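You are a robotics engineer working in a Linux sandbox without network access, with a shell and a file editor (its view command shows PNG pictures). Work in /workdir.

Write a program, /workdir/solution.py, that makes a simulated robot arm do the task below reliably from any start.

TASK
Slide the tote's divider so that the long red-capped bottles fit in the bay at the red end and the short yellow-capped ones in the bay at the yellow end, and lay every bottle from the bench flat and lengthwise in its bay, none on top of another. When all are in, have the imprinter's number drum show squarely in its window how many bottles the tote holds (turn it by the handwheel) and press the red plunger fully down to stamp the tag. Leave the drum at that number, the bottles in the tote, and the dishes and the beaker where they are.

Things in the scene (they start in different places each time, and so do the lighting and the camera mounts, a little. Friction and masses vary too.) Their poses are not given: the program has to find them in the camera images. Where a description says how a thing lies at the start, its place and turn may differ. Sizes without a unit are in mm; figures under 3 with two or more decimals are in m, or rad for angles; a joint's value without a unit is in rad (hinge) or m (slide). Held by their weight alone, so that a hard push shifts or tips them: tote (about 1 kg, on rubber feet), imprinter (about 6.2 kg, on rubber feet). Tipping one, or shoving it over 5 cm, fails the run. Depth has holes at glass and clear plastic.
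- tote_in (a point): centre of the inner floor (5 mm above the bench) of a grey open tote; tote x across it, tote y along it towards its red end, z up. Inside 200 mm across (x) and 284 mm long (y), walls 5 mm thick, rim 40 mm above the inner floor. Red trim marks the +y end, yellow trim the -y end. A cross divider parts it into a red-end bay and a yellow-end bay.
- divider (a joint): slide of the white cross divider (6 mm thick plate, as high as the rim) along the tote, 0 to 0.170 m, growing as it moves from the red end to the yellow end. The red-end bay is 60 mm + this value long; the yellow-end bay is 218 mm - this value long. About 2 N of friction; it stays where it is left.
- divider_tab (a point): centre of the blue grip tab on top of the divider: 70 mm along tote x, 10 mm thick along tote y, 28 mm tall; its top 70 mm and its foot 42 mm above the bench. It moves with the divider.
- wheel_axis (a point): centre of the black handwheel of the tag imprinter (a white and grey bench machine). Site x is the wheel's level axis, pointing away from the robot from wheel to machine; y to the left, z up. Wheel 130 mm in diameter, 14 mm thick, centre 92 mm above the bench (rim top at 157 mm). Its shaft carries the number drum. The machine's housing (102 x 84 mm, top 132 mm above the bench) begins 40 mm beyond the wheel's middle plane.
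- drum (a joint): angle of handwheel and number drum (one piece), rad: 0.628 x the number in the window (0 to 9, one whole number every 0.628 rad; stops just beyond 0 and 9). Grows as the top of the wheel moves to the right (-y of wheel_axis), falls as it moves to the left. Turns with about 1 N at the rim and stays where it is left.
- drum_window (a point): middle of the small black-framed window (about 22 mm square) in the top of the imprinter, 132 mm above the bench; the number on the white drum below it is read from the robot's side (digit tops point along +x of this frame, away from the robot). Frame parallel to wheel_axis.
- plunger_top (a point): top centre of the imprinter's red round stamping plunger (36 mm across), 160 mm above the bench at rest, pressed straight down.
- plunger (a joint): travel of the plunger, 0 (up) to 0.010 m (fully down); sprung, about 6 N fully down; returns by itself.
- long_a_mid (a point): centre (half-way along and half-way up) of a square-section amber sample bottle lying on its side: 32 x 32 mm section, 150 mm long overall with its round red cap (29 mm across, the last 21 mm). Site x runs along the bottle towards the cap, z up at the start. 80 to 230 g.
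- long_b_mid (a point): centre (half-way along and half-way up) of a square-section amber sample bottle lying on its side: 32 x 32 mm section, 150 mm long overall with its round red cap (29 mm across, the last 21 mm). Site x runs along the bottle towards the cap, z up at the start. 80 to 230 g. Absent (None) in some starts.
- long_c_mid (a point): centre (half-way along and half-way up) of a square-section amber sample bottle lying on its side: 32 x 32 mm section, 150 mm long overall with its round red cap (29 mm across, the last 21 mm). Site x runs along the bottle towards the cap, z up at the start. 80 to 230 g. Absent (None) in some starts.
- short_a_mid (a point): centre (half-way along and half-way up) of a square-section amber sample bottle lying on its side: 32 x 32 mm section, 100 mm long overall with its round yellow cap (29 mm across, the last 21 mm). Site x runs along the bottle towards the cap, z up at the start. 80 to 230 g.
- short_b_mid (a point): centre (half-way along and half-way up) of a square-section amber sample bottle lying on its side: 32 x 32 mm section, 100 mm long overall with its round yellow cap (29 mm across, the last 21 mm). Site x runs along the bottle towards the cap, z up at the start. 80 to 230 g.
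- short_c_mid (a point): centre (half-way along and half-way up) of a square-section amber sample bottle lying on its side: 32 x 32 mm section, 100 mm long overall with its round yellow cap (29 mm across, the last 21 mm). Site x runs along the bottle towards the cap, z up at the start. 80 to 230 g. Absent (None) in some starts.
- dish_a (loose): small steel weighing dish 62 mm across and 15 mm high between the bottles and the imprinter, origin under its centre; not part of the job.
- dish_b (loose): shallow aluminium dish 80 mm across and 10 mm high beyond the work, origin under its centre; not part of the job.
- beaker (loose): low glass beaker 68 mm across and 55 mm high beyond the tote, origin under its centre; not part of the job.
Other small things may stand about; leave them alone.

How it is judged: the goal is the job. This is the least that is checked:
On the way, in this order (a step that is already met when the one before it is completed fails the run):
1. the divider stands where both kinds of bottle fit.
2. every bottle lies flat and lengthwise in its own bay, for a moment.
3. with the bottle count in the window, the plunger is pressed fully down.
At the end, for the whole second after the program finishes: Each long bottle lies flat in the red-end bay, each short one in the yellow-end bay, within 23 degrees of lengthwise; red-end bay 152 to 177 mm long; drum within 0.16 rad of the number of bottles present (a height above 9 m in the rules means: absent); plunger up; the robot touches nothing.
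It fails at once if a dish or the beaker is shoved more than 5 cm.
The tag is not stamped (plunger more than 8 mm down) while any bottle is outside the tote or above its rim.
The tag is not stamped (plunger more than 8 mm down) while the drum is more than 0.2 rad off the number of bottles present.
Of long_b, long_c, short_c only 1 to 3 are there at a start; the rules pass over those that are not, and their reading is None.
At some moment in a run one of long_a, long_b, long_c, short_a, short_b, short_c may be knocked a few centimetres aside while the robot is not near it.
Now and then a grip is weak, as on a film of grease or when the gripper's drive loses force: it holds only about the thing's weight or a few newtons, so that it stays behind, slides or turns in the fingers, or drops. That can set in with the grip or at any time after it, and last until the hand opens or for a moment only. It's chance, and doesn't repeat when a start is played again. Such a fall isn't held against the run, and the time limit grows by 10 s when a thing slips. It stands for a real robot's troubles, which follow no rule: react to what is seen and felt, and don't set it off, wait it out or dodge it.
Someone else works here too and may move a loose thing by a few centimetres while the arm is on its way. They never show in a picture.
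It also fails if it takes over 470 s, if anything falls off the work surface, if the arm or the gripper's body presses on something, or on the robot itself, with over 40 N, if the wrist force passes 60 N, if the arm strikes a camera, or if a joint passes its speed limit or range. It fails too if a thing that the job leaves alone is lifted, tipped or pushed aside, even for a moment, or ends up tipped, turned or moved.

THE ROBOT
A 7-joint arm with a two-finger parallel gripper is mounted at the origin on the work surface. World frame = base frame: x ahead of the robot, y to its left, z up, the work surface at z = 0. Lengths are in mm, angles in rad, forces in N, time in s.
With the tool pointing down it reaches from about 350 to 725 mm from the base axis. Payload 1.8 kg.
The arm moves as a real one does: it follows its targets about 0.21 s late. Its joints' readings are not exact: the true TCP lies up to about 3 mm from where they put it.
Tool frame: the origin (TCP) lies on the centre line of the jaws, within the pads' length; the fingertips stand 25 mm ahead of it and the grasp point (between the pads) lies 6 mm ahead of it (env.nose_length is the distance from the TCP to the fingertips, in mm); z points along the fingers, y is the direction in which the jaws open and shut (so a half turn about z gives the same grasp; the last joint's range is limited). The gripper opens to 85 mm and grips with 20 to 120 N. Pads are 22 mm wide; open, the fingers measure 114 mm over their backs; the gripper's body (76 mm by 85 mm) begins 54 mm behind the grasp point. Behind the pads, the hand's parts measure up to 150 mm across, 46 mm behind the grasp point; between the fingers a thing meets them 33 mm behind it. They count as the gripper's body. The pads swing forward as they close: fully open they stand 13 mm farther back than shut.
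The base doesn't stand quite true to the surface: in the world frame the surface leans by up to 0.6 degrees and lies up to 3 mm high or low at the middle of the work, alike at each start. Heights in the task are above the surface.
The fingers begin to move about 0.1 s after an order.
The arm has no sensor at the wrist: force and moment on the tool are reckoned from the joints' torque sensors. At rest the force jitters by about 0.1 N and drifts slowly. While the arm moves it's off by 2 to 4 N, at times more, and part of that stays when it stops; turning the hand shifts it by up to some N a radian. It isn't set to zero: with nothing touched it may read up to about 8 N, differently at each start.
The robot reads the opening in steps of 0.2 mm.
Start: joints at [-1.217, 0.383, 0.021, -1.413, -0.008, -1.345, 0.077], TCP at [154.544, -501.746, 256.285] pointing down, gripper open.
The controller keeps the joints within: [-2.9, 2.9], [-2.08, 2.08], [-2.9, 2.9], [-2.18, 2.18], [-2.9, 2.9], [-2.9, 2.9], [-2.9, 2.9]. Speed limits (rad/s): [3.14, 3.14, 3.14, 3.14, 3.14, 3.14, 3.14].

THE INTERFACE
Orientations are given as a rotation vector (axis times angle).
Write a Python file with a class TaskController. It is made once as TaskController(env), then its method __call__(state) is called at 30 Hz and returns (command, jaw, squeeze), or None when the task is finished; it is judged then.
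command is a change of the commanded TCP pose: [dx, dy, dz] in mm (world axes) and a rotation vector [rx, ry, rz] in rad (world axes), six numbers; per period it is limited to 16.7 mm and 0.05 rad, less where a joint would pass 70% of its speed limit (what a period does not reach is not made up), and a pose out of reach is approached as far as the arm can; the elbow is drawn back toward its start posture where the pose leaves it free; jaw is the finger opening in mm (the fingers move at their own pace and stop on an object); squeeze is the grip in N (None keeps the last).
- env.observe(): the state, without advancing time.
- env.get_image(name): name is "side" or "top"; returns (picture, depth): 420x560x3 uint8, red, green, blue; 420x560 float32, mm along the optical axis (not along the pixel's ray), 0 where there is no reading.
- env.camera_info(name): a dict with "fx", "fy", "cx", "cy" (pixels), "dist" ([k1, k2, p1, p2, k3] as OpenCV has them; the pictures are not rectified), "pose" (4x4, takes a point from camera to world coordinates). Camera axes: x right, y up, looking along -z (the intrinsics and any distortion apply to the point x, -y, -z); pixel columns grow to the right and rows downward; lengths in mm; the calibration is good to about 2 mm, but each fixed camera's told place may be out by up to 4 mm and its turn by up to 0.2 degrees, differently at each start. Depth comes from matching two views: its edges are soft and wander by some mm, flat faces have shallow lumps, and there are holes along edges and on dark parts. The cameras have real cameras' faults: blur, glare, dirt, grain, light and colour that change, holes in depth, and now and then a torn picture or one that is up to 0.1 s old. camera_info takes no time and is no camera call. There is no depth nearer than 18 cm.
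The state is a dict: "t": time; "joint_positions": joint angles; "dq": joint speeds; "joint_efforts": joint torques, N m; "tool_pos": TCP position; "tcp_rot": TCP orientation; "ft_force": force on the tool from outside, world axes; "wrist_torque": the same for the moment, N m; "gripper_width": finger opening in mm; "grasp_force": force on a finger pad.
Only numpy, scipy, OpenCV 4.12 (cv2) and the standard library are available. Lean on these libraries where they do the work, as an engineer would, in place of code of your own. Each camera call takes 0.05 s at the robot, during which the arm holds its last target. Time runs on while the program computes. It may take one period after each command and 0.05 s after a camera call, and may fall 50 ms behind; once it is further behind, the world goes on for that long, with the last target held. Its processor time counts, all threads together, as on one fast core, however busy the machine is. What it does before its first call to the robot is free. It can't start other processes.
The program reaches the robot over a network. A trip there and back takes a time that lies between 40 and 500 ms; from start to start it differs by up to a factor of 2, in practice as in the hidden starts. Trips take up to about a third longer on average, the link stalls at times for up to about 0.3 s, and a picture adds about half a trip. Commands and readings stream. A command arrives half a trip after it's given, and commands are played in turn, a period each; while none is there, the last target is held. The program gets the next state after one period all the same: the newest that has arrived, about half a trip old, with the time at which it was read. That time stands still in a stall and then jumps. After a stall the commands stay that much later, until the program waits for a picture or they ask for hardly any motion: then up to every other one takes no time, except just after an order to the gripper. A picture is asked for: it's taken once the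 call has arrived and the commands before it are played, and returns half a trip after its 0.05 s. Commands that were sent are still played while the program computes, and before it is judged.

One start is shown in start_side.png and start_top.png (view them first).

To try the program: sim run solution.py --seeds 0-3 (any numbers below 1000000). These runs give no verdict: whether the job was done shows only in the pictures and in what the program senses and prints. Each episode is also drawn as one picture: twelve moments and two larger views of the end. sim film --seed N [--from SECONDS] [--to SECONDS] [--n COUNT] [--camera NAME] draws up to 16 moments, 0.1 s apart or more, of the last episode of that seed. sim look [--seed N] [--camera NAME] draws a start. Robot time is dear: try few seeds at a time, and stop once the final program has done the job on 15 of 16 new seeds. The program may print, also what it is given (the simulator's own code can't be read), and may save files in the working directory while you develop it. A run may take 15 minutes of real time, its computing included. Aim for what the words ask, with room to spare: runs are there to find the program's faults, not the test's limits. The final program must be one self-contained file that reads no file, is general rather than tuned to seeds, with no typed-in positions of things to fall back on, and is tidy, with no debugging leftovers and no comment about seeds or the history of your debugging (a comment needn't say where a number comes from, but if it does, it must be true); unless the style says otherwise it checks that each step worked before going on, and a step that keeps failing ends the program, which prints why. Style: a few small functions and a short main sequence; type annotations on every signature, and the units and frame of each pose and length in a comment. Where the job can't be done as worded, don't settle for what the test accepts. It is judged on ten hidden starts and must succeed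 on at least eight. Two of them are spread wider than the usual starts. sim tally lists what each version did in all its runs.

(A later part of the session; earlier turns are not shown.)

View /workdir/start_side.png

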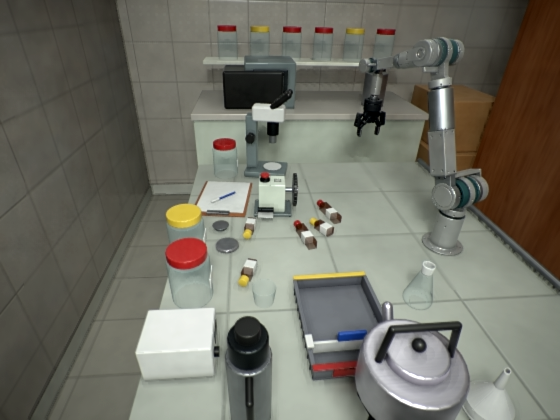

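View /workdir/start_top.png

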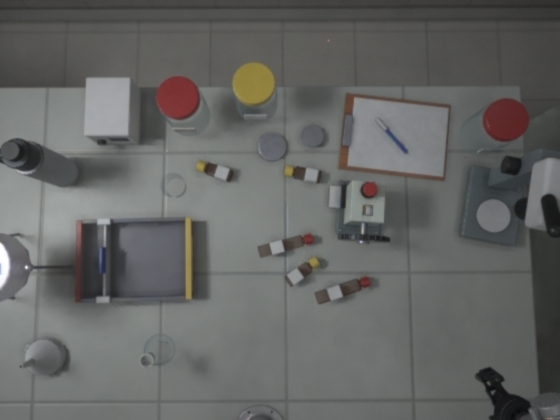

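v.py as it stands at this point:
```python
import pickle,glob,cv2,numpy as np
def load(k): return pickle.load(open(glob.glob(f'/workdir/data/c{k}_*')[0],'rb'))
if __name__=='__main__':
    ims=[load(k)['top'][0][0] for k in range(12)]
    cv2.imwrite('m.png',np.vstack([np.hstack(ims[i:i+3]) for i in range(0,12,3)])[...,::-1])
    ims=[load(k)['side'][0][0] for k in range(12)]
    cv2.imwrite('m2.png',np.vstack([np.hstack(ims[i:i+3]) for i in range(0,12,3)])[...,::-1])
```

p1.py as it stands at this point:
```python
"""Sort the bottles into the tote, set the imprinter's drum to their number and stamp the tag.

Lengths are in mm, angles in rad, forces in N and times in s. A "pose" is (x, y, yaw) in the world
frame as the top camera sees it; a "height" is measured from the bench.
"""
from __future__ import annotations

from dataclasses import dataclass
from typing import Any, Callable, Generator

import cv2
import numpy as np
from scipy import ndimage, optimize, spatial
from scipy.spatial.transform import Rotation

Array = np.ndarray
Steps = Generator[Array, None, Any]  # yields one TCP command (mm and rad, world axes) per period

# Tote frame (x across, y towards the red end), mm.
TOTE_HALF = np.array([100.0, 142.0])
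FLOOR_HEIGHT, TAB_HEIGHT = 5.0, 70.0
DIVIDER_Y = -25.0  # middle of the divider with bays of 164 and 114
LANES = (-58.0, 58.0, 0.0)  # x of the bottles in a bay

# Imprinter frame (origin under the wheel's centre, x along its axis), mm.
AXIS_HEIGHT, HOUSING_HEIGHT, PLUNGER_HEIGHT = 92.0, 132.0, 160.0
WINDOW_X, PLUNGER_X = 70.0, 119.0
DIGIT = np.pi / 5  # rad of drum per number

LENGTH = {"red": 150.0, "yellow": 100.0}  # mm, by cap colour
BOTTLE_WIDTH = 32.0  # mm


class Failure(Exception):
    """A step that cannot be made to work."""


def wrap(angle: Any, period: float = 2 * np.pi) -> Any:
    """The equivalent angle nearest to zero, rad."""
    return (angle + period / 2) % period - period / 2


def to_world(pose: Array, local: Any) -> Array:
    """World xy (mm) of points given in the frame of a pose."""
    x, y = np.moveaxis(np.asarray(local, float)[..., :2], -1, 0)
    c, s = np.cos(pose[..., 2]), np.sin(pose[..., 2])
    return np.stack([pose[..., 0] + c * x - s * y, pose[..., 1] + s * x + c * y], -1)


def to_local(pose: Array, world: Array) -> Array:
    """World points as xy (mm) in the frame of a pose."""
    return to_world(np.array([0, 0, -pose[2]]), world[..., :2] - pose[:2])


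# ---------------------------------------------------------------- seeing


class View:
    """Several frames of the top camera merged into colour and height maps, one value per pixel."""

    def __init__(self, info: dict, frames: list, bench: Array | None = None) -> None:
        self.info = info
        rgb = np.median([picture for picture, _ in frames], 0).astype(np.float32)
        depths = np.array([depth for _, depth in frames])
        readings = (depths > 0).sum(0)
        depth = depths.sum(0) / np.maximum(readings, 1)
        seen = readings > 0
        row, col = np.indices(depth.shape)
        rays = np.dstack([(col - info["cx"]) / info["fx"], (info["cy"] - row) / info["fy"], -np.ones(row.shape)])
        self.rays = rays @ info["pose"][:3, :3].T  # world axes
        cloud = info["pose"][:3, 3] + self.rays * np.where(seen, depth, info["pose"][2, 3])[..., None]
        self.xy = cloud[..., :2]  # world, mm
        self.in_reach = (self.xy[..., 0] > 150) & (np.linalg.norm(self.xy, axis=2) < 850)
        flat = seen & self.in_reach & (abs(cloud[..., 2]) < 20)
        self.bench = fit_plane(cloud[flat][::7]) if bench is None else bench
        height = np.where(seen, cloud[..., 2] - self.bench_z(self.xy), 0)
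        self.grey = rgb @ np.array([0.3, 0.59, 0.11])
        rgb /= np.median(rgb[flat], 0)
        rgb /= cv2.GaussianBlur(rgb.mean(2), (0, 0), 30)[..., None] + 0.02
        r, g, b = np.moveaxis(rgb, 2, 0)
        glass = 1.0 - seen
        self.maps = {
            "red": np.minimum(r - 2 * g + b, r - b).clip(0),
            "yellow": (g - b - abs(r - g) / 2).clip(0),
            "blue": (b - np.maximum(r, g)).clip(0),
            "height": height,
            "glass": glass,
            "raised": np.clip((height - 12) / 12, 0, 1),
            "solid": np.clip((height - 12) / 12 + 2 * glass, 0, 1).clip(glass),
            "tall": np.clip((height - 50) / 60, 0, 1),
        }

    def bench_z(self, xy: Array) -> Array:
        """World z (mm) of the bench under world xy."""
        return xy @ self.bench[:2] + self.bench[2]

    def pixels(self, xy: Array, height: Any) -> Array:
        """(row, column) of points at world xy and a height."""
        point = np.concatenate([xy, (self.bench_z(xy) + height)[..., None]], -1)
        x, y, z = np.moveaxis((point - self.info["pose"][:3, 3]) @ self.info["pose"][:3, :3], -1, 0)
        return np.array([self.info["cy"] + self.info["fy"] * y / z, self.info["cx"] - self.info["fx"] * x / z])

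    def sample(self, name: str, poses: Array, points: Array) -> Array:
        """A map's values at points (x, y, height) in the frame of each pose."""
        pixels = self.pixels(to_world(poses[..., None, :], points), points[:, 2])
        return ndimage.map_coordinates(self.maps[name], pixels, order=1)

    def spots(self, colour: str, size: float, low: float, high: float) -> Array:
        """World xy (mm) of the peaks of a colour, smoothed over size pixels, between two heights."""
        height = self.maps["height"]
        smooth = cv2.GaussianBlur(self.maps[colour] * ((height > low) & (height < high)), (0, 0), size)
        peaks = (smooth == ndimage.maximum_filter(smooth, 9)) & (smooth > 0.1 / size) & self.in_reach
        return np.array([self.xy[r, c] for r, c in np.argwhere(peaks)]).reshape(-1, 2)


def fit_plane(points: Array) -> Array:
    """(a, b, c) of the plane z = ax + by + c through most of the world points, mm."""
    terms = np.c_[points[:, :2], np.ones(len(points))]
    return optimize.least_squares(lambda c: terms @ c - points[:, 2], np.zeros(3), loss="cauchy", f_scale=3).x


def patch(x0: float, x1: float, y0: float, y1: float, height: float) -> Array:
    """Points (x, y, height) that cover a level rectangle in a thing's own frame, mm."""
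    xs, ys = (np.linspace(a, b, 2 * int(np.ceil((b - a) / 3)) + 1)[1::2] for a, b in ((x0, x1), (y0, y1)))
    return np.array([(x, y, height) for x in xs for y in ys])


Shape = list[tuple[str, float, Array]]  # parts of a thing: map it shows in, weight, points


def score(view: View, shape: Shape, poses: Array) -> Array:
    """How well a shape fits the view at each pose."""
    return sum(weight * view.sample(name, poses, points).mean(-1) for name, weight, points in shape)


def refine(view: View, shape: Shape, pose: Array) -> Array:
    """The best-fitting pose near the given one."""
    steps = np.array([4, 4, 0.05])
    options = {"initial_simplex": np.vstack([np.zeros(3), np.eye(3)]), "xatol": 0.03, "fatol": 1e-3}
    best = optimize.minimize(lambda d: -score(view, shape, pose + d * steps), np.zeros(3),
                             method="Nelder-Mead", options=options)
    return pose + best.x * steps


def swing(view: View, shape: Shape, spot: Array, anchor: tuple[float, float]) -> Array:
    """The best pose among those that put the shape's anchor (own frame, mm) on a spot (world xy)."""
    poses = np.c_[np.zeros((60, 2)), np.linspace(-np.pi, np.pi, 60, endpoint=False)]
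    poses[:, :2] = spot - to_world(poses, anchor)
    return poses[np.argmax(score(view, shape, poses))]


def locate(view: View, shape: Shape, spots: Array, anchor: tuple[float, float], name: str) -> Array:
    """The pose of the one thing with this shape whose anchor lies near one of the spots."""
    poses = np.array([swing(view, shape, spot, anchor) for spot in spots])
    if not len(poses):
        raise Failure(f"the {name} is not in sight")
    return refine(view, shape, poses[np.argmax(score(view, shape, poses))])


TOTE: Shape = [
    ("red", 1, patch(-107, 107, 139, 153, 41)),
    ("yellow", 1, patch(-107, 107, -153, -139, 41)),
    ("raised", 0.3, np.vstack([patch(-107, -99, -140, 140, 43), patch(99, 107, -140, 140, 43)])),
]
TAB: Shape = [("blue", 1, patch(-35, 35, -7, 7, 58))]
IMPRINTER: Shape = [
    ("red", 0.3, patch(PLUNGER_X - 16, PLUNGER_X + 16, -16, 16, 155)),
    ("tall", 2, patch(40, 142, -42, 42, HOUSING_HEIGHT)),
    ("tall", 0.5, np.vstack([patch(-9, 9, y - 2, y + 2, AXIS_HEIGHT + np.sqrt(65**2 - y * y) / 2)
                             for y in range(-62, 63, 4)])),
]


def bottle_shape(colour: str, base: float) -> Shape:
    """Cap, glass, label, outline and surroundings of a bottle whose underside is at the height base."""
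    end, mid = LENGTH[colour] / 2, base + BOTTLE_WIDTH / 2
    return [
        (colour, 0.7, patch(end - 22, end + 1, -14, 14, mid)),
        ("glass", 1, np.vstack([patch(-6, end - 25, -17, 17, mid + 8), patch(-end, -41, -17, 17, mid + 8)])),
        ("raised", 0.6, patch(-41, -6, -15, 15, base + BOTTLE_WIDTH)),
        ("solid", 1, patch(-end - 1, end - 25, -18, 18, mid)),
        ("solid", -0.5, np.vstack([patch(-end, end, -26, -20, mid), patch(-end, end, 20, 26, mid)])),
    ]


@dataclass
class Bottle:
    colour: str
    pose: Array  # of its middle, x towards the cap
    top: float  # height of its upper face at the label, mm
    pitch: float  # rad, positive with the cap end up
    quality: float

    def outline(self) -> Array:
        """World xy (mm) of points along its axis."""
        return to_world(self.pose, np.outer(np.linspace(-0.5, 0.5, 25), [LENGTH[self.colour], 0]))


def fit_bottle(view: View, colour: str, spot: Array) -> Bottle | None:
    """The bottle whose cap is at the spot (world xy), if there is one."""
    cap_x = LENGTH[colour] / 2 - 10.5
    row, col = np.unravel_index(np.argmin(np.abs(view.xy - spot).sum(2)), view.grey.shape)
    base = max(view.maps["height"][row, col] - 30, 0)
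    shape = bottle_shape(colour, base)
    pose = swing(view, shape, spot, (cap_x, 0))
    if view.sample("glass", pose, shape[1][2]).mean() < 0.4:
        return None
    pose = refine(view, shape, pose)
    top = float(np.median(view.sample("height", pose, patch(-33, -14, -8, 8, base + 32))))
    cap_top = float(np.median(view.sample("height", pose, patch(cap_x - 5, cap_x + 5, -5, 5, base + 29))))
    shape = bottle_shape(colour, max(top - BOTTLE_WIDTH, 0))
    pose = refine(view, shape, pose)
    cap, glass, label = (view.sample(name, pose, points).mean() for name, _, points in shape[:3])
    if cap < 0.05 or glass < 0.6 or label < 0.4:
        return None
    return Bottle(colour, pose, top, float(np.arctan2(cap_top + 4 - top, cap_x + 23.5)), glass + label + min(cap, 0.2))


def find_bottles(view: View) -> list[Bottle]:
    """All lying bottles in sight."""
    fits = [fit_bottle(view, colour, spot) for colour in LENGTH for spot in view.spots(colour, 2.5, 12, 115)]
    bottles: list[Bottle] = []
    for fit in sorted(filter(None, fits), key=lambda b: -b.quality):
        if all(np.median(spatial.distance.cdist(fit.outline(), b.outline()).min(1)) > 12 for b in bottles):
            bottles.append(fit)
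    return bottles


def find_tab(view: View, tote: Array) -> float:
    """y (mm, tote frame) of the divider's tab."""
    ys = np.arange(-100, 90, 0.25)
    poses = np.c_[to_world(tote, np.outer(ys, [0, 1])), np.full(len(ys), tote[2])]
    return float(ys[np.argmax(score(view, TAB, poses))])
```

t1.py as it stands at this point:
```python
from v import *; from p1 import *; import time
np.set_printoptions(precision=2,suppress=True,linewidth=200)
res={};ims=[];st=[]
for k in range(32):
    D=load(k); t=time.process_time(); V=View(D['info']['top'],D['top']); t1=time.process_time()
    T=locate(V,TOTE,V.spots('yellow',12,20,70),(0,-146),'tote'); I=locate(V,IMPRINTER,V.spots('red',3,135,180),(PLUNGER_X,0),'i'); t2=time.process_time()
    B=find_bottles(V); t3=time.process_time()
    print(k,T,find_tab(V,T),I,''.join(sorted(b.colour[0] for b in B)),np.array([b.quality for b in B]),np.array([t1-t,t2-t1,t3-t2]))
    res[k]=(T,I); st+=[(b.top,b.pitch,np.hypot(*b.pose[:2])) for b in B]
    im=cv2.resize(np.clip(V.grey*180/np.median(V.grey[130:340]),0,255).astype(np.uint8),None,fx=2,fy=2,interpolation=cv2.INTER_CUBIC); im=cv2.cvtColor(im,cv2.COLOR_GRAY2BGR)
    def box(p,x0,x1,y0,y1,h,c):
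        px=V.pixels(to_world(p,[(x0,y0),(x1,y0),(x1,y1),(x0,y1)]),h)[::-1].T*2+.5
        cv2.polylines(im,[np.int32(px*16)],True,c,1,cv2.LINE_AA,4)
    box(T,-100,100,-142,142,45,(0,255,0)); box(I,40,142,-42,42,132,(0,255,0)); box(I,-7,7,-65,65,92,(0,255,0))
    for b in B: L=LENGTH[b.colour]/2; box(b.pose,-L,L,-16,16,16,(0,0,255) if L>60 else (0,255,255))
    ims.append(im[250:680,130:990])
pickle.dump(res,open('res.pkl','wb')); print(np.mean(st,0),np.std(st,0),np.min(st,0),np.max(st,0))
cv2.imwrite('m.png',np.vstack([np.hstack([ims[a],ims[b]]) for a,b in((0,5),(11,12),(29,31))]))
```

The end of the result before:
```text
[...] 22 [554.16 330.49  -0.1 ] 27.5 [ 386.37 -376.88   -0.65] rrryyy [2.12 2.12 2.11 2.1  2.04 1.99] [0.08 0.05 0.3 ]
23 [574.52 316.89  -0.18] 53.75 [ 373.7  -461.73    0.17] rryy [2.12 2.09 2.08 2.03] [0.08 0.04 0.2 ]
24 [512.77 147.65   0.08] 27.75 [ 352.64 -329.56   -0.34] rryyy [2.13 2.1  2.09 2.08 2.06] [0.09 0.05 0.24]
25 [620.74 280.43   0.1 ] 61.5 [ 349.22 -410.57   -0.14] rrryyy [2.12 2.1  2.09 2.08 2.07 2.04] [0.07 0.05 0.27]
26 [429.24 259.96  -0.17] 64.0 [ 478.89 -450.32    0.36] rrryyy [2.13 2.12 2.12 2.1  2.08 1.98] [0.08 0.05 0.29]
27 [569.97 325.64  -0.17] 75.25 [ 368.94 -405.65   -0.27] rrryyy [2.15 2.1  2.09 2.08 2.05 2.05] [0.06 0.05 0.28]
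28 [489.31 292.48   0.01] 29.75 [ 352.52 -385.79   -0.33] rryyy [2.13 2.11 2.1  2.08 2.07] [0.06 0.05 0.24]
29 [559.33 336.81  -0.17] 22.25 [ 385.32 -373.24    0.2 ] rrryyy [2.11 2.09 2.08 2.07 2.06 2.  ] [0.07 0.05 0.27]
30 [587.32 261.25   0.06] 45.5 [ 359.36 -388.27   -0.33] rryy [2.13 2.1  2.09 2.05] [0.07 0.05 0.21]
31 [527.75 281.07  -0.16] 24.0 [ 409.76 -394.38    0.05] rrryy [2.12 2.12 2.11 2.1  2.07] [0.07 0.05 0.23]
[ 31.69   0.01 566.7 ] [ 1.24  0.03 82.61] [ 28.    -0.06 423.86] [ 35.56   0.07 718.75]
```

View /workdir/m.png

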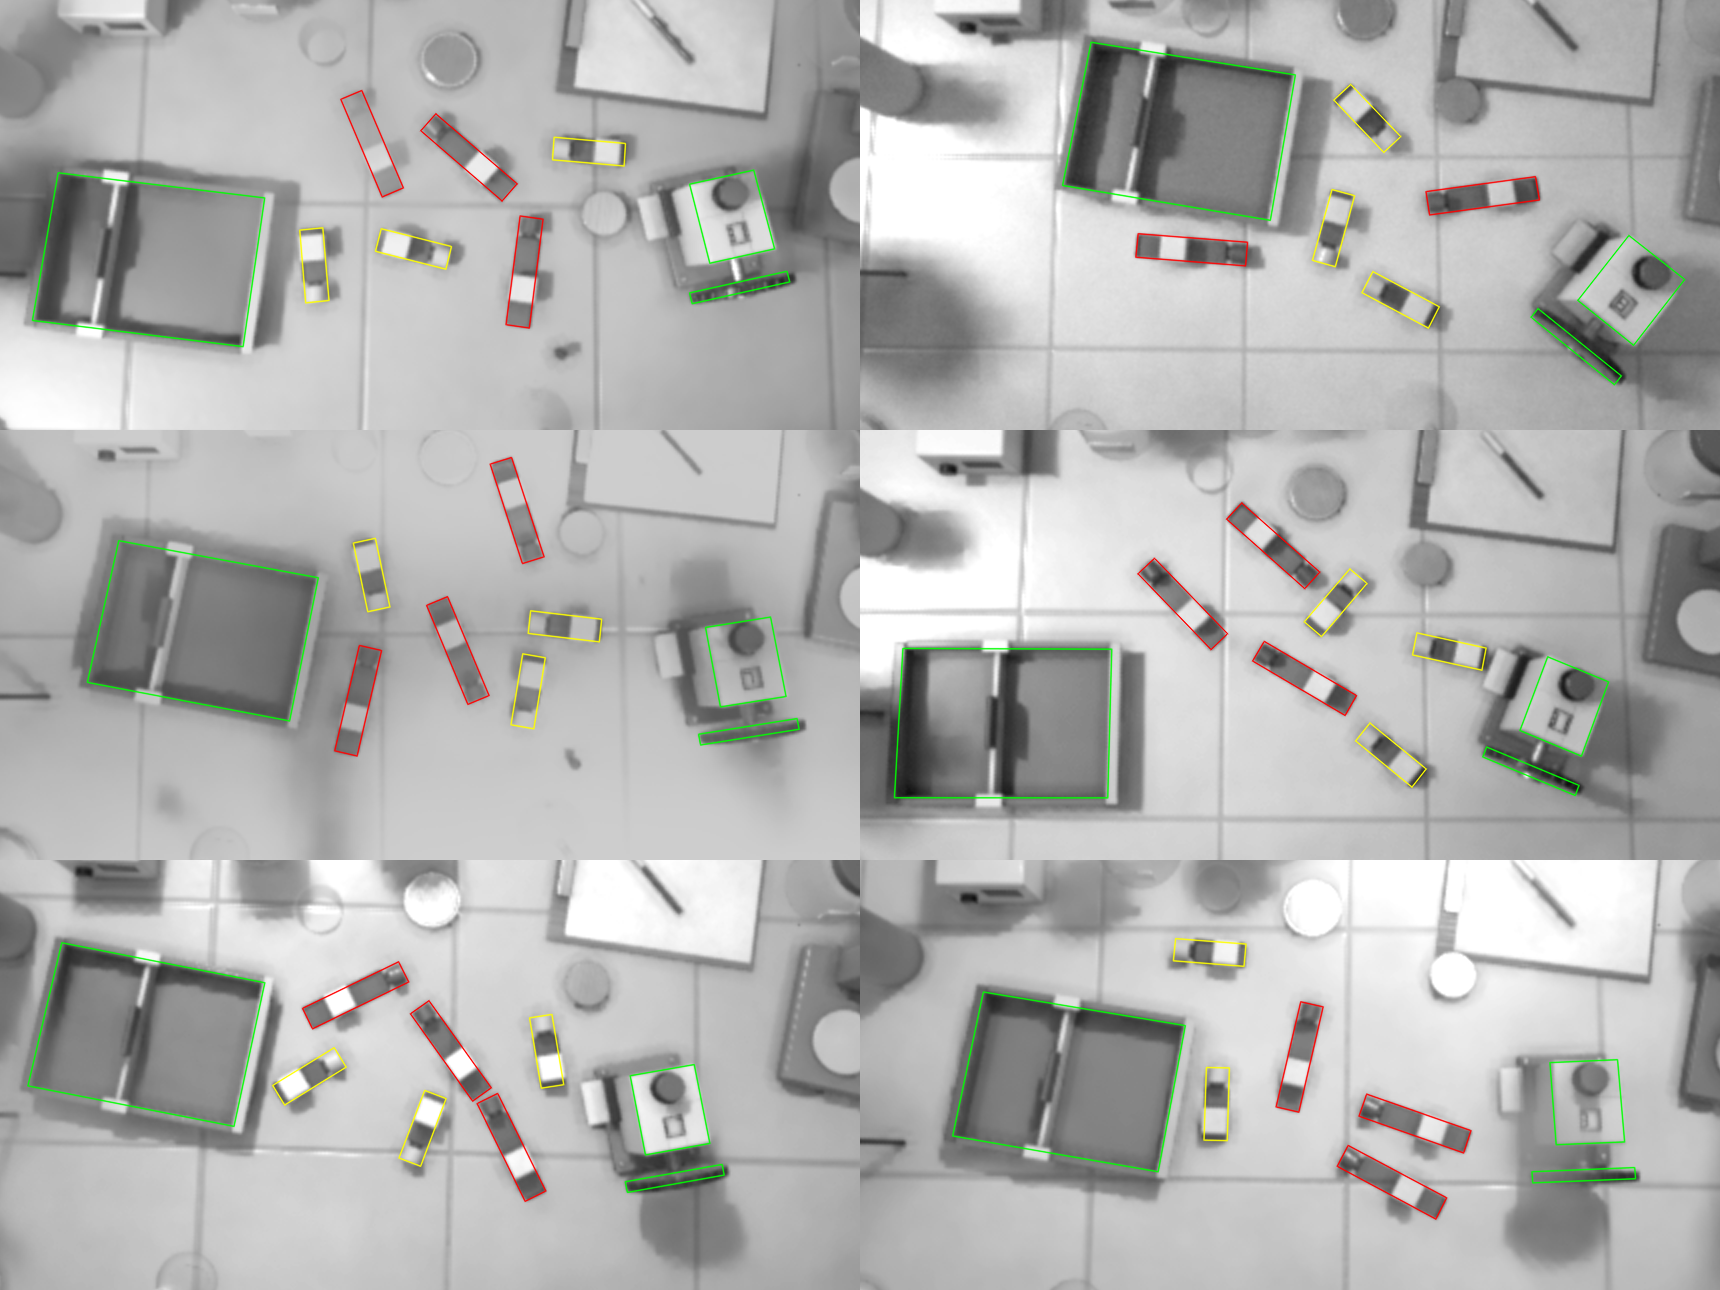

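```bash
cd /workdir; cat > kin.py <<'E'
import pickle,numpy as np
from scipy.spatial.transform import Rotation as R
np.set_printoptions(precision=2,suppress=True,linewidth=200)
log,_=pickle.load(open('e1.pkl','rb'))
Q=np.array([l[4]['joint_positions'] for l in log]);P=np.array([l[4]['tool_pos'] for l in log]);O=R.from_rotvec([l[4]['tcp_rot'] for l in log])
import itertools
def frames(Q,s):
    r=R.identity(len(Q));o=[]
    for i,a in enumerate('zyzyzyz'): r=r*R.from_euler(a,(s[i]*Q[:,i])[:,None]); o.append(r)
    return o
best=[]
for s in itertools.product([1,-1],repeat=7):
    e=frames(Q[::10],s)[-1].inv()*O[::10]; best.append(((e*e[0].inv()).magnitude().max(),s,e[0].as_rotvec()))
b=min(best,key=lambda x:x[0]);print(b)
F=frames(Q,b[1]); A=np.concatenate([np.tile(np.eye(3)[:,2:],(len(Q),1,1))]+[F[i].as_matrix()[:,:,[0,1,2]] for i in(2,4,6)],2).reshape(-1,10)
c=np.linalg.lstsq(A,P.ravel(),rcond=None)[0];print(c,abs(A@c-P.ravel()).max())
E
python3 kin.py
python3 - <<'E'
import re
s=open('p1.py').read()
s=s.replace('''    ("raised", 0.3, np.vstack([patch(-107, -99, -140, 140, 43), patch(99, 107, -140, 140, 43)])),''','''    ("height", 0.02, np.vstack([patch(-107, -99, -140, 140, 43), patch(99, 107, -140, 140, 43)])),''')
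s=s.replace('''"fatol": 1e-3}''','''"fatol": 1e-4}''')
open('p1.py','w').write(s)
E
cat > t2.py <<'E'
from v import *; from p1 import *
np.set_printoptions(precision=3,suppress=True,linewidth=200)
o=[]
for k in range(32):
    D=load(k); V=View(D['info']['top'],D['top'])
    T=locate(V,TOTE,V.spots('yellow',12,20,70),(0,-146),'tote'); T2=refine(V,TOTE,T+[5,3,.03]); y=find_tab(V,T)
    tb=refine(V,TAB,np.r_[to_world(T,(0,y)),T[2]])
    a=[refine(V,TOTE[i:i+1],T) for i in range(3)]
    o.append(np.r_[T2-T,to_local(T,tb)[0],[x[2]-T[2] for x in a],to_local(T,a[0]),to_local(T,a[1])])
o=np.array(o);print(o.mean(0),o.std(0),abs(o).max(0),sep='\n')
E
python3 t2.py
```

```text
(np.float64(1.7508593241770206e-15), (1, 1, 1, -1, 1, -1, 1), array([-0.  , -0.  ,  3.14]))
[174.87   4.08 -37.66 440.83  26.89  -2.14 374.28   0.85   1.37 217.64] 19.705906946600976
[-0.011  0.737 -0.003 -0.884  0.123  0.002 -0.008  0.42   7.274 -7.744 -1.73 ]
[ 0.213  2.344  0.014 23.079  0.514  0.258  0.046 14.364 37.178 31.168 20.626]
[  0.757  10.062   0.078 103.793   1.904   1.1     0.171  50.229 171.933 108.506  86.176]
```

```bash
cd /workdir; cat >> kin.py <<'E'
A=np.concatenate([np.tile(np.eye(3)[:,2:],(len(Q),1,1))]+[F[i].as_matrix() for i in range(7)],2).reshape(-1,22)
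c=np.linalg.lstsq(A,P.ravel(),rcond=1e-6)[0];print(c[0],c[1:].reshape(7,3),abs(A@c-P.ravel()).max())
E
python3 kin.py; echo "print(o.round(2))" >> t2.py; python3 t2.py
```

```text
(np.float64(1.7508593241770206e-15), (1, 1, 1, -1, 1, -1, 1), array([-0.  , -0.  ,  3.14]))
[174.87   4.08 -37.66 440.83  26.89  -2.14 374.28   0.85   1.37 217.64] 19.705906946600976
106.8199999999957 [[  0.    30.37 106.82]
 [ -0.    30.37 220.62]
 [  0.   -28.81 220.62]
 [  0.   -28.81 183.32]
 [ -0.   -19.86 183.32]
 [ -0.   -19.87 142.  ]
 [ -0.     0.   142.  ]] 2.6147972675971687e-12
[-0.011  0.737 -0.003 -0.884  0.123  0.002 -0.008  0.42   7.274 -7.744 -1.73 ]
[ 0.213  2.344  0.014 23.079  0.514  0.258  0.046 14.364 37.178 31.168 20.626]
[  0.757  10.062   0.078 103.793   1.904   1.1     0.171  50.229 171.933 108.506  86.176]
[[   0.47    0.66    0.    103.79   -0.55   -0.28    0.    -37.84   -9.26   36.71   -3.57]
 [  -0.76   10.06   -0.01  -11.95   -1.02   -0.4     0.15  -35.46    1.4    45.79   47.53]
 [   0.07    0.04   -0.      0.8    -0.     -0.      0.      1.78    0.44    0.97   -0.63]
 [  -0.07   -0.05    0.     -0.28    0.01   -0.     -0.      0.24    0.32    0.09   -0.55]
 [   0.02   -0.08    0.      1.57    0.      0.     -0.      1.14    0.39    0.88   -0.65]
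 [  -0.      0.01    0.      1.15   -0.     -0.      0.      2.13    0.07    1.03   -0.04]
 [  -0.     -0.     -0.     -0.65    0.     -0.      0.      1.42    0.37    1.12   -0.65]
 [  -0.02   -0.02    0.      0.57    0.     -0.     -0.      1.66    0.99   -0.02   -1.41]
 [   0.08   -0.01    0.      1.08   -0.     -0.      0.      0.71    0.16   -0.23   -0.43]
 [   0.02   -0.03   -0.      0.85   -0.      0.      0.      1.91    0.02    1.42   -0.33]
 [  -0.01   -0.05   -0.      0.03    0.      0.     -0.      0.4     1.18    1.17   -1.5 ]
 [  -0.05   -0.1     0.     -0.94    0.     -0.      0.      0.47    0.44   -1.05   -0.53]
 [   0.02    0.01   -0.     -1.24   -0.01    0.      0.     -2.61    1.59   -2.03   -1.21]
 [   0.02   -0.01    0.     -0.9    -0.     -0.      0.     -1.23    0.34   -2.1    -0.6 ]
 [  -0.04   -0.02    0.     -0.37   -0.01   -0.01    0.      0.51   -0.04    0.28    0.05]
 [   0.33    1.15   -0.01   -5.75    1.41   -0.71   -0.09   50.23  112.86  -58.     50.33]
 [   0.     -0.05   -0.     -0.23   -0.      0.     -0.     -2.24    0.71   -0.75   -1.19]
 [   0.11    0.08   -0.     -0.08    0.      0.     -0.     -0.43    0.55   -0.71   -0.58]
 [   0.02   -0.11   -0.     -1.05   -0.      0.     -0.     -0.63    2.26   -0.28   -0.56]
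 [  -0.05   -0.01   -0.      0.3     0.      0.     -0.      0.72   -0.12   -0.66    0.26]
 [   0.      0.05    0.      1.04   -0.      0.     -0.     -0.64    0.52    0.52   -0.46]
 [  -0.32    0.     -0.    -18.63    1.      1.1    -0.08    7.11   -2.25 -108.51  -25.78]
 [  -0.05   -0.01   -0.      0.5     0.      0.     -0.      2.5     0.46   -0.34   -0.57]
 [  -0.06   -0.05   -0.      0.51   -0.      0.     -0.     -0.15    0.45    0.18   -0.63]
 [   0.07   -0.01   -0.      2.03    0.      0.     -0.      1.38    0.11    1.43   -0.23]
 [   0.43    8.89   -0.08    2.55    0.94    0.31   -0.17    2.49    4.94  -84.    -28.01]
 [  -0.05   -0.01   -0.     -0.58   -0.     -0.      0.     -0.47    0.3    -0.08   -0.39]
 [  -0.      0.01   -0.    -58.05    1.9     0.24   -0.05   31.62  171.93  -85.57  -86.18]
 [  -0.01    0.03    0.      1.44    0.     -0.     -0.      1.14    0.2     1.5    -0.16]
 [  -0.1    -0.03    0.      0.62   -0.      0.      0.      1.19    0.32   -1.2    -0.33]
 [   0.03   -0.07    0.      2.29    0.01    0.     -0.      1.42    0.27    0.21   -0.49]
 [  -0.45    3.35   -0.02  -48.7     0.28   -0.19   -0.    -17.07  -59.12    4.41    4.14]]
```

```bash
cd /workdir; python3 - <<'E'
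s=open('p1.py').read()
a=s.index('def swing');b=s.index('TOTE: Shape')
s=s[:a]+'''def swing(view: View, shape: Shape, spot: Array, anchor: tuple[float, float]) -> Array:
    """The best pose among those that put the shape's anchor (own frame, mm) on a spot (world xy)."""
    poses = np.c_[np.zeros((72, 2)), np.linspace(-np.pi, np.pi, 72, endpoint=False)]
    poses[:, :2] = spot - to_world(poses, anchor)
    return poses[np.argmax(score(view, shape, poses))]


def locate(view: View, shape: Shape, spots: Array, anchors: list[tuple[float, float]], name: str) -> Array:
    """The pose of the one thing with this shape that has one of the anchors on one of the spots."""
    poses = np.array([swing(view, shape, spot, anchor) for spot in spots for anchor in anchors])
    if not len(poses):
        raise Failure(f"the {name} is not in sight")
    return refine(view, shape, refine(view, shape, poses[np.argmax(score(view, shape, poses))]))


'''+s[b:]
open('p1.py','w').write(s)
E
sed -i "s/V.spots('yellow',12,20,70),(0,-146)/V.spots('blue',8,35,90),[(0,y) for y in range(-90,86,7)]/; s/,(PLUNGER_X,0),/,[(PLUNGER_X,0)],/" t1.py t2.py; sed -i '$d' t2.py; python3 t2.py;  OMP_NUM_THREADS=1 python3 t1.py | cut -c1-70,100-| head -5
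cat > dr.py <<'E'
from v import *; from p1 import *
SEG={'a':(1,0,0),'g':(0,0,0),'d':(-1,0,0),'f':(.5,1,1),'b':(.5,-1,1),'e':(-.5,1,1),'c':(-.5,-1,1)}
DIG=['abcdef','bc','abged','abgcd','fgbc','afgcd','afgedc','abc','abcdefg','abfgcd']
# geometry
G0=dict(ix=11.5,iy=10.5,fw=2.5,fh=.6,R=37.,dh=7.,dw=4.,sw=2.2,wall=2.,dx=0.,one=0.,sharp=0.)
def ramp(d,w): return np.clip(.5+d/w,0,1)
class Win:
    def __init__(s,V,I,n=3,half=8):
        r,c=np.round(V.pixels(to_world(I,(WINDOW_X,0)),132.)).astype(int); s.n=n;s.I=I;s.half=half
        s.img=V.grey[r-half:r+half+1,c-half:c+half+1]
        g=(np.arange((2*half+1)*n)+.5)/n-.5-half
        rr,cc=np.meshgrid(g+r,g+c,indexing='ij')
        ray=np.stack([ndimage.map_coordinates(V.rays[...,i],[rr,cc],order=1) for i in range(3)],-1)
        eye=V.info['pose'][:3,3]; z=V.bench_z(to_world(I,(WINDOW_X,0)))+132
        p=eye+ray*((z-eye[2])/ray[...,2:]); s.p=to_local(I,p)-[WINDOW_X,0]
        s.sl=to_local(np.array([0,0,I[2]]),ray[half*n,half*n]/-ray[half*n,half*n,2]) # xy per mm down
        s.mask=np.abs(s.p[n//2::n,n//2::n]).max(-1)<18
    def blur(s,a,sig,sharp=0):
        b=cv2.GaussianBlur(a,(0,0),sig*s.n)
        if sharp: b=b+sharp*(b-cv2.GaussianBlur(b,(0,0),1.2*s.n))
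        return b[s.n//2::s.n,s.n//2::s.n]
    def layers(s,q,G):
        p=s.p-q[:2]; w=2.4/s.n
        def rect(h,hx,hy):
            a=p-s.sl*h; return ramp(hx-abs(a[...,0]),w)*ramp(hy-abs(a[...,1]),w)
        outer=np.maximum(rect(G['fh'],G['ix']+G['fw'],G['iy']+G['fw']),rect(0,G['ix']+G['fw'],G['iy']+G['fw']))
        ap=np.minimum(rect(G['fh'],G['ix'],G['iy']),rect(0,G['ix'],G['iy'])); op=np.minimum(ap,rect(-G['wall'],G['ix'],G['iy']))
        y0=p[...,1]+s.sl[1]*40; t=np.arctan(s.sl[1])
        phi=np.arcsin(np.clip(y0*np.cos(t)/G['R'],-1,1))-t
        x=p[...,0]+s.sl[0]*(40-G['R']*np.cos(phi))-G['dx']
        return outer,ap,op,phi,x
    def ink(s,phi,x,ang,G):
        w=2.4/s.n; out=np.zeros(phi.shape)
        k0=int(round((ang+phi.mean())/DIGIT))
        for k in(k0-1,k0,k0+1):
            y=(phi+ang-k*DIGIT)*G['R']
            if k%10==1: y=y-G['one']
            for c in DIG[k%10]:
                a,b,v=SEG[c]; hx,hy=(G['dh']/2,0) if v else (0,G['dw'])
                out=np.maximum(out,ramp(hx+G['sw']/2-abs(x-a*G['dh']),w)*ramp(hy+G['sw']/2-abs(y-b*G['dw']),w))
        return out
    def res(s,q,ang,G,L=None,full=False):
        outer,ap,op,phi,x=L or s.layers(q,G)
        ink=s.ink(phi,x,ang,G)*op; wh=op-ink
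        B=np.dstack([1-outer,(1-outer)*x/15,(1-outer)*phi*2,outer-ap+ink,ap-op,wh,wh*phi*3,wh*x/10])
        A=s.blur(B,q[2],G['sharp'])[s.mask]; b=s.img[s.mask]/np.percentile(s.img,85)
        lam=np.diag([0,.1,.1,0,.2,0,.2,.2]); pri=np.array([0,0,0,0,.5,0,0,0])*.2
        c=np.linalg.lstsq(np.vstack([A,lam]),np.r_[b,pri],rcond=None)[0]
        if full: o=np.ones(s.img.shape); o[s.mask]=A@c; return o,c
        return A@c-b
    def scan(s,G,q=None):
        angs=np.arange(-.3,9.31,.1)*DIGIT; q=np.array([0,0,.6]) if q is None else q
        for it in range(2):
            L=s.layers(q,G); e=np.array([(s.res(q,a,G,L)**2).sum() for a in angs])
            r=optimize.least_squares(lambda z:s.res(z[:3],z[3],G),np.r_[q,angs[e.argmin()]],x_scale=[1,1,.2,.03],diff_step=None,bounds=([-6,-6,.25,-1],[6,6,2,7]),max_nfev=15); q=r.x[:3]
        cand=[i for i in np.argsort(e) if e[i]<=e[max(i-2,0):i+3].min()][:4]
        rs=[optimize.least_squares(lambda z:s.res(z[:3],z[3],G),np.r_[q,angs[i]],x_scale=[1,1,.2,.03],bounds=([-6,-6,.25,-1],[6,6,2,7]),max_nfev=10) for i in cand]
        return sorted([(2*r.cost,r.x) for r in rs],key=lambda a:a[0])
def show(Ws,Z,G,name='m.png'):
    o=[]
    for w,z in zip(Ws,Z):
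        m,c=w.res(z[:3],z[3],G,full=True); b=w.img/np.percentile(w.img,85)
        t=cv2.resize(np.clip(np.hstack([b,m])*230,0,255).astype(np.uint8),None,fx=8,fy=8,interpolation=cv2.INTER_CUBIC); cv2.putText(t,'%.2f'%(z[3]/DIGIT),(140,14),0,.5,0); o.append(t)
    while len(o)%6:o.append(o[0]*0)
    cv2.imwrite(name,np.vstack([np.hstack(o[i:i+6]) for i in range(0,len(o),6)]))
if __name__=='__main__':
    np.set_printoptions(precision=2,suppress=True,linewidth=200)
    res=pickle.load(open('res.pkl','rb'))
    Ws=[Win(View(D['info']['top'],D['top']),res[k][1]) for k in range(32) for D in[load(k)]]
    G=dict(G0); keys=[k for k in G if k!='one']
    for it in range(4):
        S=[w.scan(G) for w in Ws]; Z=[s[0][1] for s in S]
        print(sum(s[0][0] for s in S),{k:round(float(v),2) for k,v in G.items()},flush=True)
        if it==3:break
        for j in range(3):
            r=optimize.least_squares(lambda g:np.concatenate([w.res(z[:3],z[3],{**G,**dict(zip(keys,g))}) for w,z in zip(Ws,Z)]),[G[k]+1e-3 for k in keys],max_nfev=6)
            G.update(zip(keys,r.x))
            Z=[optimize.least_squares(lambda z:w.res(z[:3],z[3],G),z,x_scale=[1,1,.2,.03],bounds=([-6,-6,.25,-1],[6,6,2,7]),max_nfev=6).x for w,z in zip(Ws,Z)]
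    for k,s in enumerate(S): print(k,s[0][1][:3],[(round(float(z[3]/DIGIT),2),round(float(e),3)) for e,z in s])
    show(Ws,Z,G); pickle.dump(G,open('G.pkl','wb'))
E
time OMP_NUM_THREADS=1 python3 dr.py
```

View /workdir/m.png

```text
[ 0.64   0.193 -0.003 -2.915  0.163  0.086 -0.003 10.763  4.786  1.464 -9.418]
[ 1.634  1.244  0.013 12.96   0.329  0.279  0.017 27.608 13.744  8.663 37.969]
[  6.412   5.942   0.054  48.77    1.06    1.433   0.086 143.738  47.84   30.175 206.138]
0 [463.   335.64  -0.11] 63.5 [ 434.47 -441.27    0.23] rrryyy [2.12 27 0.27 0.27]
1 [393.85 232.41   0.15] 34.0 [ 394.98 -458.82    0.27] rrryyy [2.12 28 0.39 0.31]
2 [514.82 341.5    0.19] 72.5 [ 425.47 -362.5     0.19] ryyy [2.12 2.1
3 [416.1  269.8    0.04] 45.75 [ 340.08 -410.19    0.32] rryy [2.12 2.]
4 [ 706.17 -709.65   -2.01] -66.5 [ 398.81 -336.09   -0.01] rryy [2.1 .23]
10.64848980742445 {'ix': 11.5, 'iy': 10.5, 'fw': 2.5, 'fh': 0.6, 'R': 37.0, 'dh': 7.0, 'dw': 4.0, 'sw': 2.2, 'wall': 2.0, 'dx': 0.0, 'one': 0.0, 'sharp': 0.0}
7.265494622070019 {'ix': 11.54, 'iy': 10.32, 'fw': 1.69, 'fh': 1.76, 'R': 36.54, 'dh': 7.86, 'dw': 4.25, 'sw': 2.13, 'wall': 6.46, 'dx': -0.21, 'one': 0.0, 'sharp': -0.24}
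7.106337620784203 {'ix': 11.52, 'iy': 10.27, 'fw': 1.69, 'fh': 2.19, 'R': 36.59, 'dh': 7.89, 'dw': 4.44, 'sw': 2.19, 'wall': 6.67, 'dx': -0.18, 'one': 0.0, 'sharp': -0.38}
6.992678004839122 {'ix': 11.52, 'iy': 10.24, 'fw': 1.7, 'fh': 2.36, 'R': 36.96, 'dh': 7.87, 'dw': 4.62, 'sw': 2.19, 'wall': 6.54, 'dx': -0.15, 'one': 0.0, 'sharp': -0.47}
0 [-1.53 -2.06  0.6 ] [(8.59, 0.142), (6.57, 0.167), (2.59, 0.171), (7.59, 0.176)]
1 [-1.21 -1.27  0.63] [(2.77, 0.197), (7.78, 0.197), (8.78, 0.197), (1.79, 0.24)]
2 [-1.33 -2.49  0.68] [(7.17, 0.097), (1.18, 0.186), (3.38, 0.256), (5.39, 0.319)]
3 [-2.19 -2.18  0.51] [(8.02, 0.433), (0.03, 0.442), (6.01, 0.451), (8.66, 0.485)]
4 [-0.79 -2.3   0.76] [(7.39, 0.112), (3.38, 0.152), (1.4, 0.181), (5.4, 0.209)]
5 [ 1.11 -2.34  0.65] [(7.61, 0.297), (0.01, 0.301), (1.61, 0.305), (0.41, 0.32)]
6 [-0.   -0.93  0.76] [(7.42, 0.253), (3.42, 0.361), (0.41, 0.365), (5.42, 0.383)]
7 [-1.88 -1.46  0.65] [(7.87, 0.226), (-0.12, 0.274), (5.87, 0.306), (8.87, 0.392)]
8 [-0.17 -2.2   0.68] [(7.09, 0.148), (1.09, 0.213), (2.41, 0.288), (3.4, 0.291)]
9 [-0.79 -2.62  0.44] [(-0.03, 0.159), (7.96, 0.171), (7.0, 0.212), (0.99, 0.213)]
10 [-1.29 -3.42  0.66] [(2.64, 0.104), (8.64, 0.106), (7.64, 0.108), (6.62, 0.141)]
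11 [-0.68 -3.27  0.59] [(6.92, 0.068), (0.92, 0.132), (6.3, 0.156), (8.3, 0.156)]
12 [ 1.07 -1.7   0.68] [(8.6, 0.13), (0.58, 0.183), (2.6, 0.183), (7.6, 0.204)]
13 [ 2.72 -2.29  1.06] [(5.77, 0.516), (4.77, 0.516), (0.72, 0.535), (2.77, 0.548)]
14 [-1.47 -2.6   0.66] [(7.81, 0.207), (8.82, 0.208), (2.81, 0.241), (-0.18, 0.258)]
15 [-0.06 -2.13  0.74] [(7.64, 0.612), (8.66, 0.624), (2.66, 0.628), (1.68, 0.688)]
16 [-0.31 -3.34  0.66] [(8.59, 0.154), (0.58, 0.192), (2.6, 0.207), (7.59, 0.21)]
17 [-0.41 -1.83  0.72] [(7.21, 0.125), (1.22, 0.251), (3.38, 0.254), (5.31, 0.267)]
18 [-0.47 -2.92  0.68] [(7.44, 0.145), (3.44, 0.22), (5.45, 0.261), (1.2, 0.302)]
19 [-1.28 -2.78  0.68] [(7.04, 0.15), (1.05, 0.249), (8.4, 0.281), (6.4, 0.281)]
20 [-1.27 -2.87  0.54] [(8.53, 0.152), (0.53, 0.164), (1.14, 0.249), (3.51, 0.271)]
21 [-1.34 -2.31  0.71] [(7.06, 0.317), (1.05, 0.435), (8.39, 0.506), (6.39, 0.506)]
22 [ 0.63 -2.83  0.63] [(8.07, 0.166), (0.06, 0.216), (9.09, 0.219), (3.1, 0.228)]
23 [-1.28 -2.31  0.64] [(6.94, 0.147), (0.94, 0.208), (6.32, 0.263), (8.32, 0.263)]
24 [-0.29 -3.72  0.58] [(7.95, 0.159), (5.94, 0.179), (8.98, 0.206), (3.0, 0.216)]
25 [-0.85 -2.79  0.59] [(7.78, 0.142), (8.79, 0.142), (2.78, 0.142), (1.8, 0.153)]
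26 [-2.18 -2.1   0.74] [(7.39, 0.111), (3.39, 0.169), (1.3, 0.188), (5.41, 0.201)]
27 [-0.35 -2.32  0.69] [(7.98, 0.259), (1.01, 0.265), (6.38, 0.28), (4.0, 0.288)]
28 [-0.26 -2.16  0.66] [(7.09, 0.111), (1.1, 0.187), (3.41, 0.26), (5.43, 0.267)]
29 [-0.95 -0.66  0.65] [(7.44, 0.472), (3.43, 0.545), (1.43, 0.614), (5.45, 0.626)]
30 [-0.9  -3.75  0.72] [(7.4, 0.149), (3.4, 0.236), (5.42, 0.27), (0.4, 0.271)]
31 [-0.98 -1.99  0.65] [(-0.34, 0.532), (7.67, 0.541), (2.67, 0.541), (8.67, 0.542)]

real	1m52.143s
user	1m51.897s
sys	0m0.170s
```

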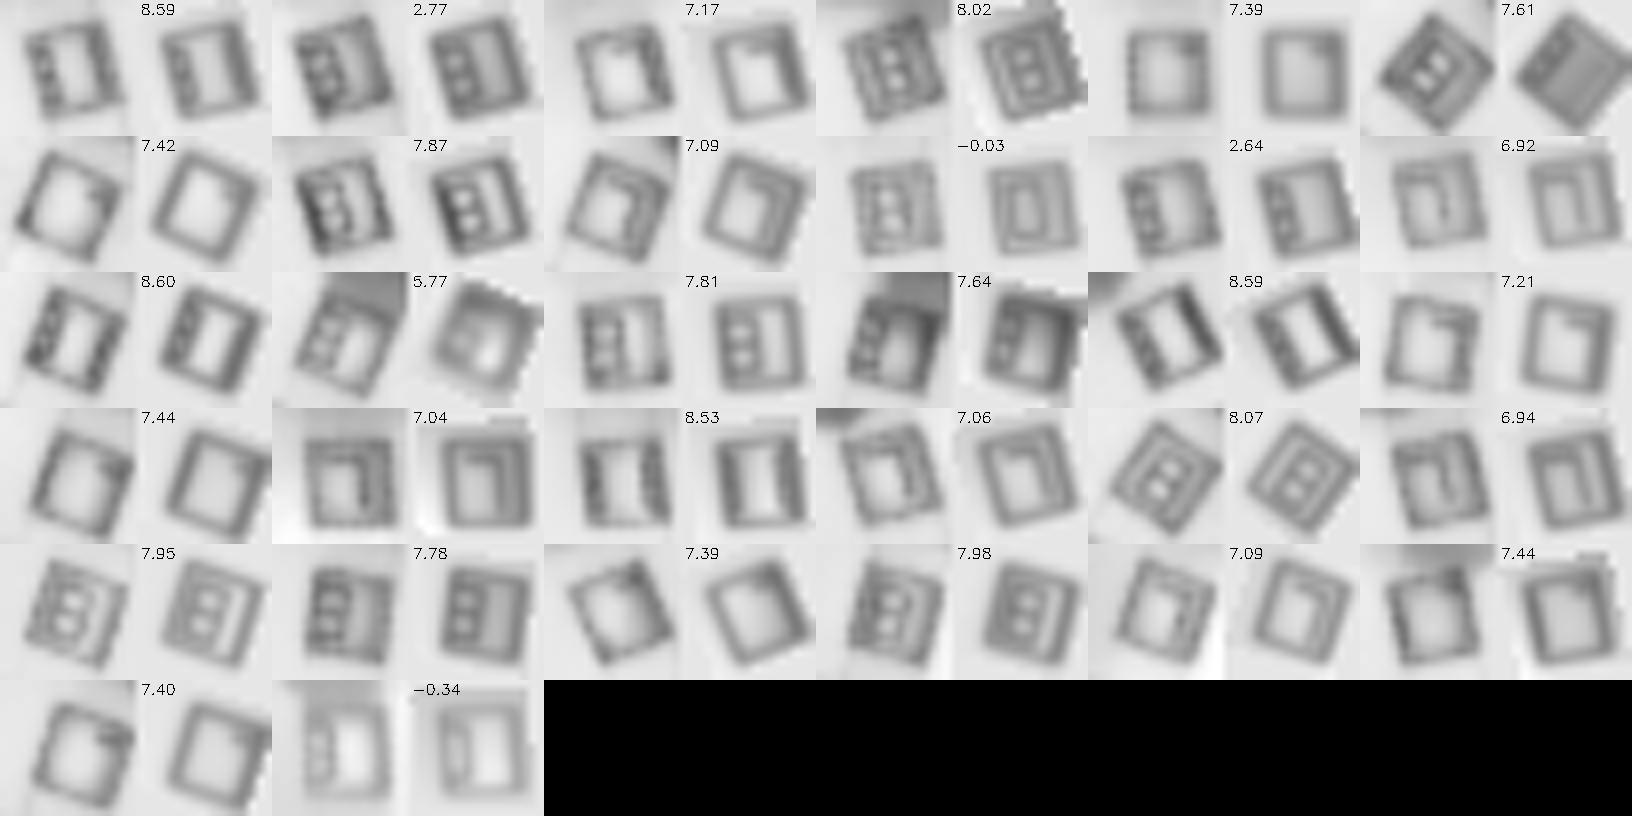

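```bash
cd /workdir; python3 - <<'E'
s=open('p1.py').read()
s=s.replace('("height", 0.02,','("raised", 1,').replace('np.clip((height - 12) / 12, 0, 1),\n            "solid"','np.clip((height - 10) / 32, 0, 1) * (height < 120),\n            "solid"').replace('label < 0.4','label < 0.3').replace('("raised", 0.6,','("raised", 0.8,')
s=s.replace('np.clip((height - 50) / 60, 0, 1)','np.clip((height - 50) / 60, 0, 1),\n            "lid": np.clip((height - 100) / 30, 0, 1)').replace('("tall", 2,','("lid", 2,')
open('p1.py','w').write(s)
E
echo "print(o[abs(o).max(1)>3].round(2),np.nonzero(abs(o).max(1)>3))" >> t2.py; python3 t2.py;  OMP_NUM_THREADS=1 python3 t1.py | cut -c1-70,100-| head -5
```

```text
[-0.014  0.003  0.     0.463 -0.001 -0.    -0.     0.477  0.482  0.054 -0.557]
[0.044 0.047 0.    0.92  0.004 0.004 0.002 1.371 0.5   1.065 0.425]
[0.104 0.128 0.001 2.363 0.009 0.013 0.003 3.224 2.417 2.674 1.479]
[[-0.04 -0.02  0.   -1.1  -0.01 -0.    0.   -3.22  1.51 -1.96 -1.17]
 [-0.07  0.01 -0.    1.5   0.    0.   -0.    3.09  0.23  2.67 -0.36]] (array([12, 25]),)
0 [463.04 335.6   -0.11] 63.5 [ 434.66 -440.59    0.22] rrryyy [1.82 18 0.28 0.27]
1 [393.89 232.42   0.15] 34.0 [ 394.58 -458.27    0.27] rrryyy [1.87 18 0.4  0.3 ]
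2 [514.82 341.49   0.19] 72.5 [ 425.56 -361.83    0.18] ryyy [1.8  1.7
3 [416.13 269.8    0.04] 45.75 [ 339.66 -410.2     0.32] rryy [1.77 1.]
4 [624.79 176.12  -0.09] 44.75 [ 398.94 -336.22   -0.01] rryy [1.77 1.]
```

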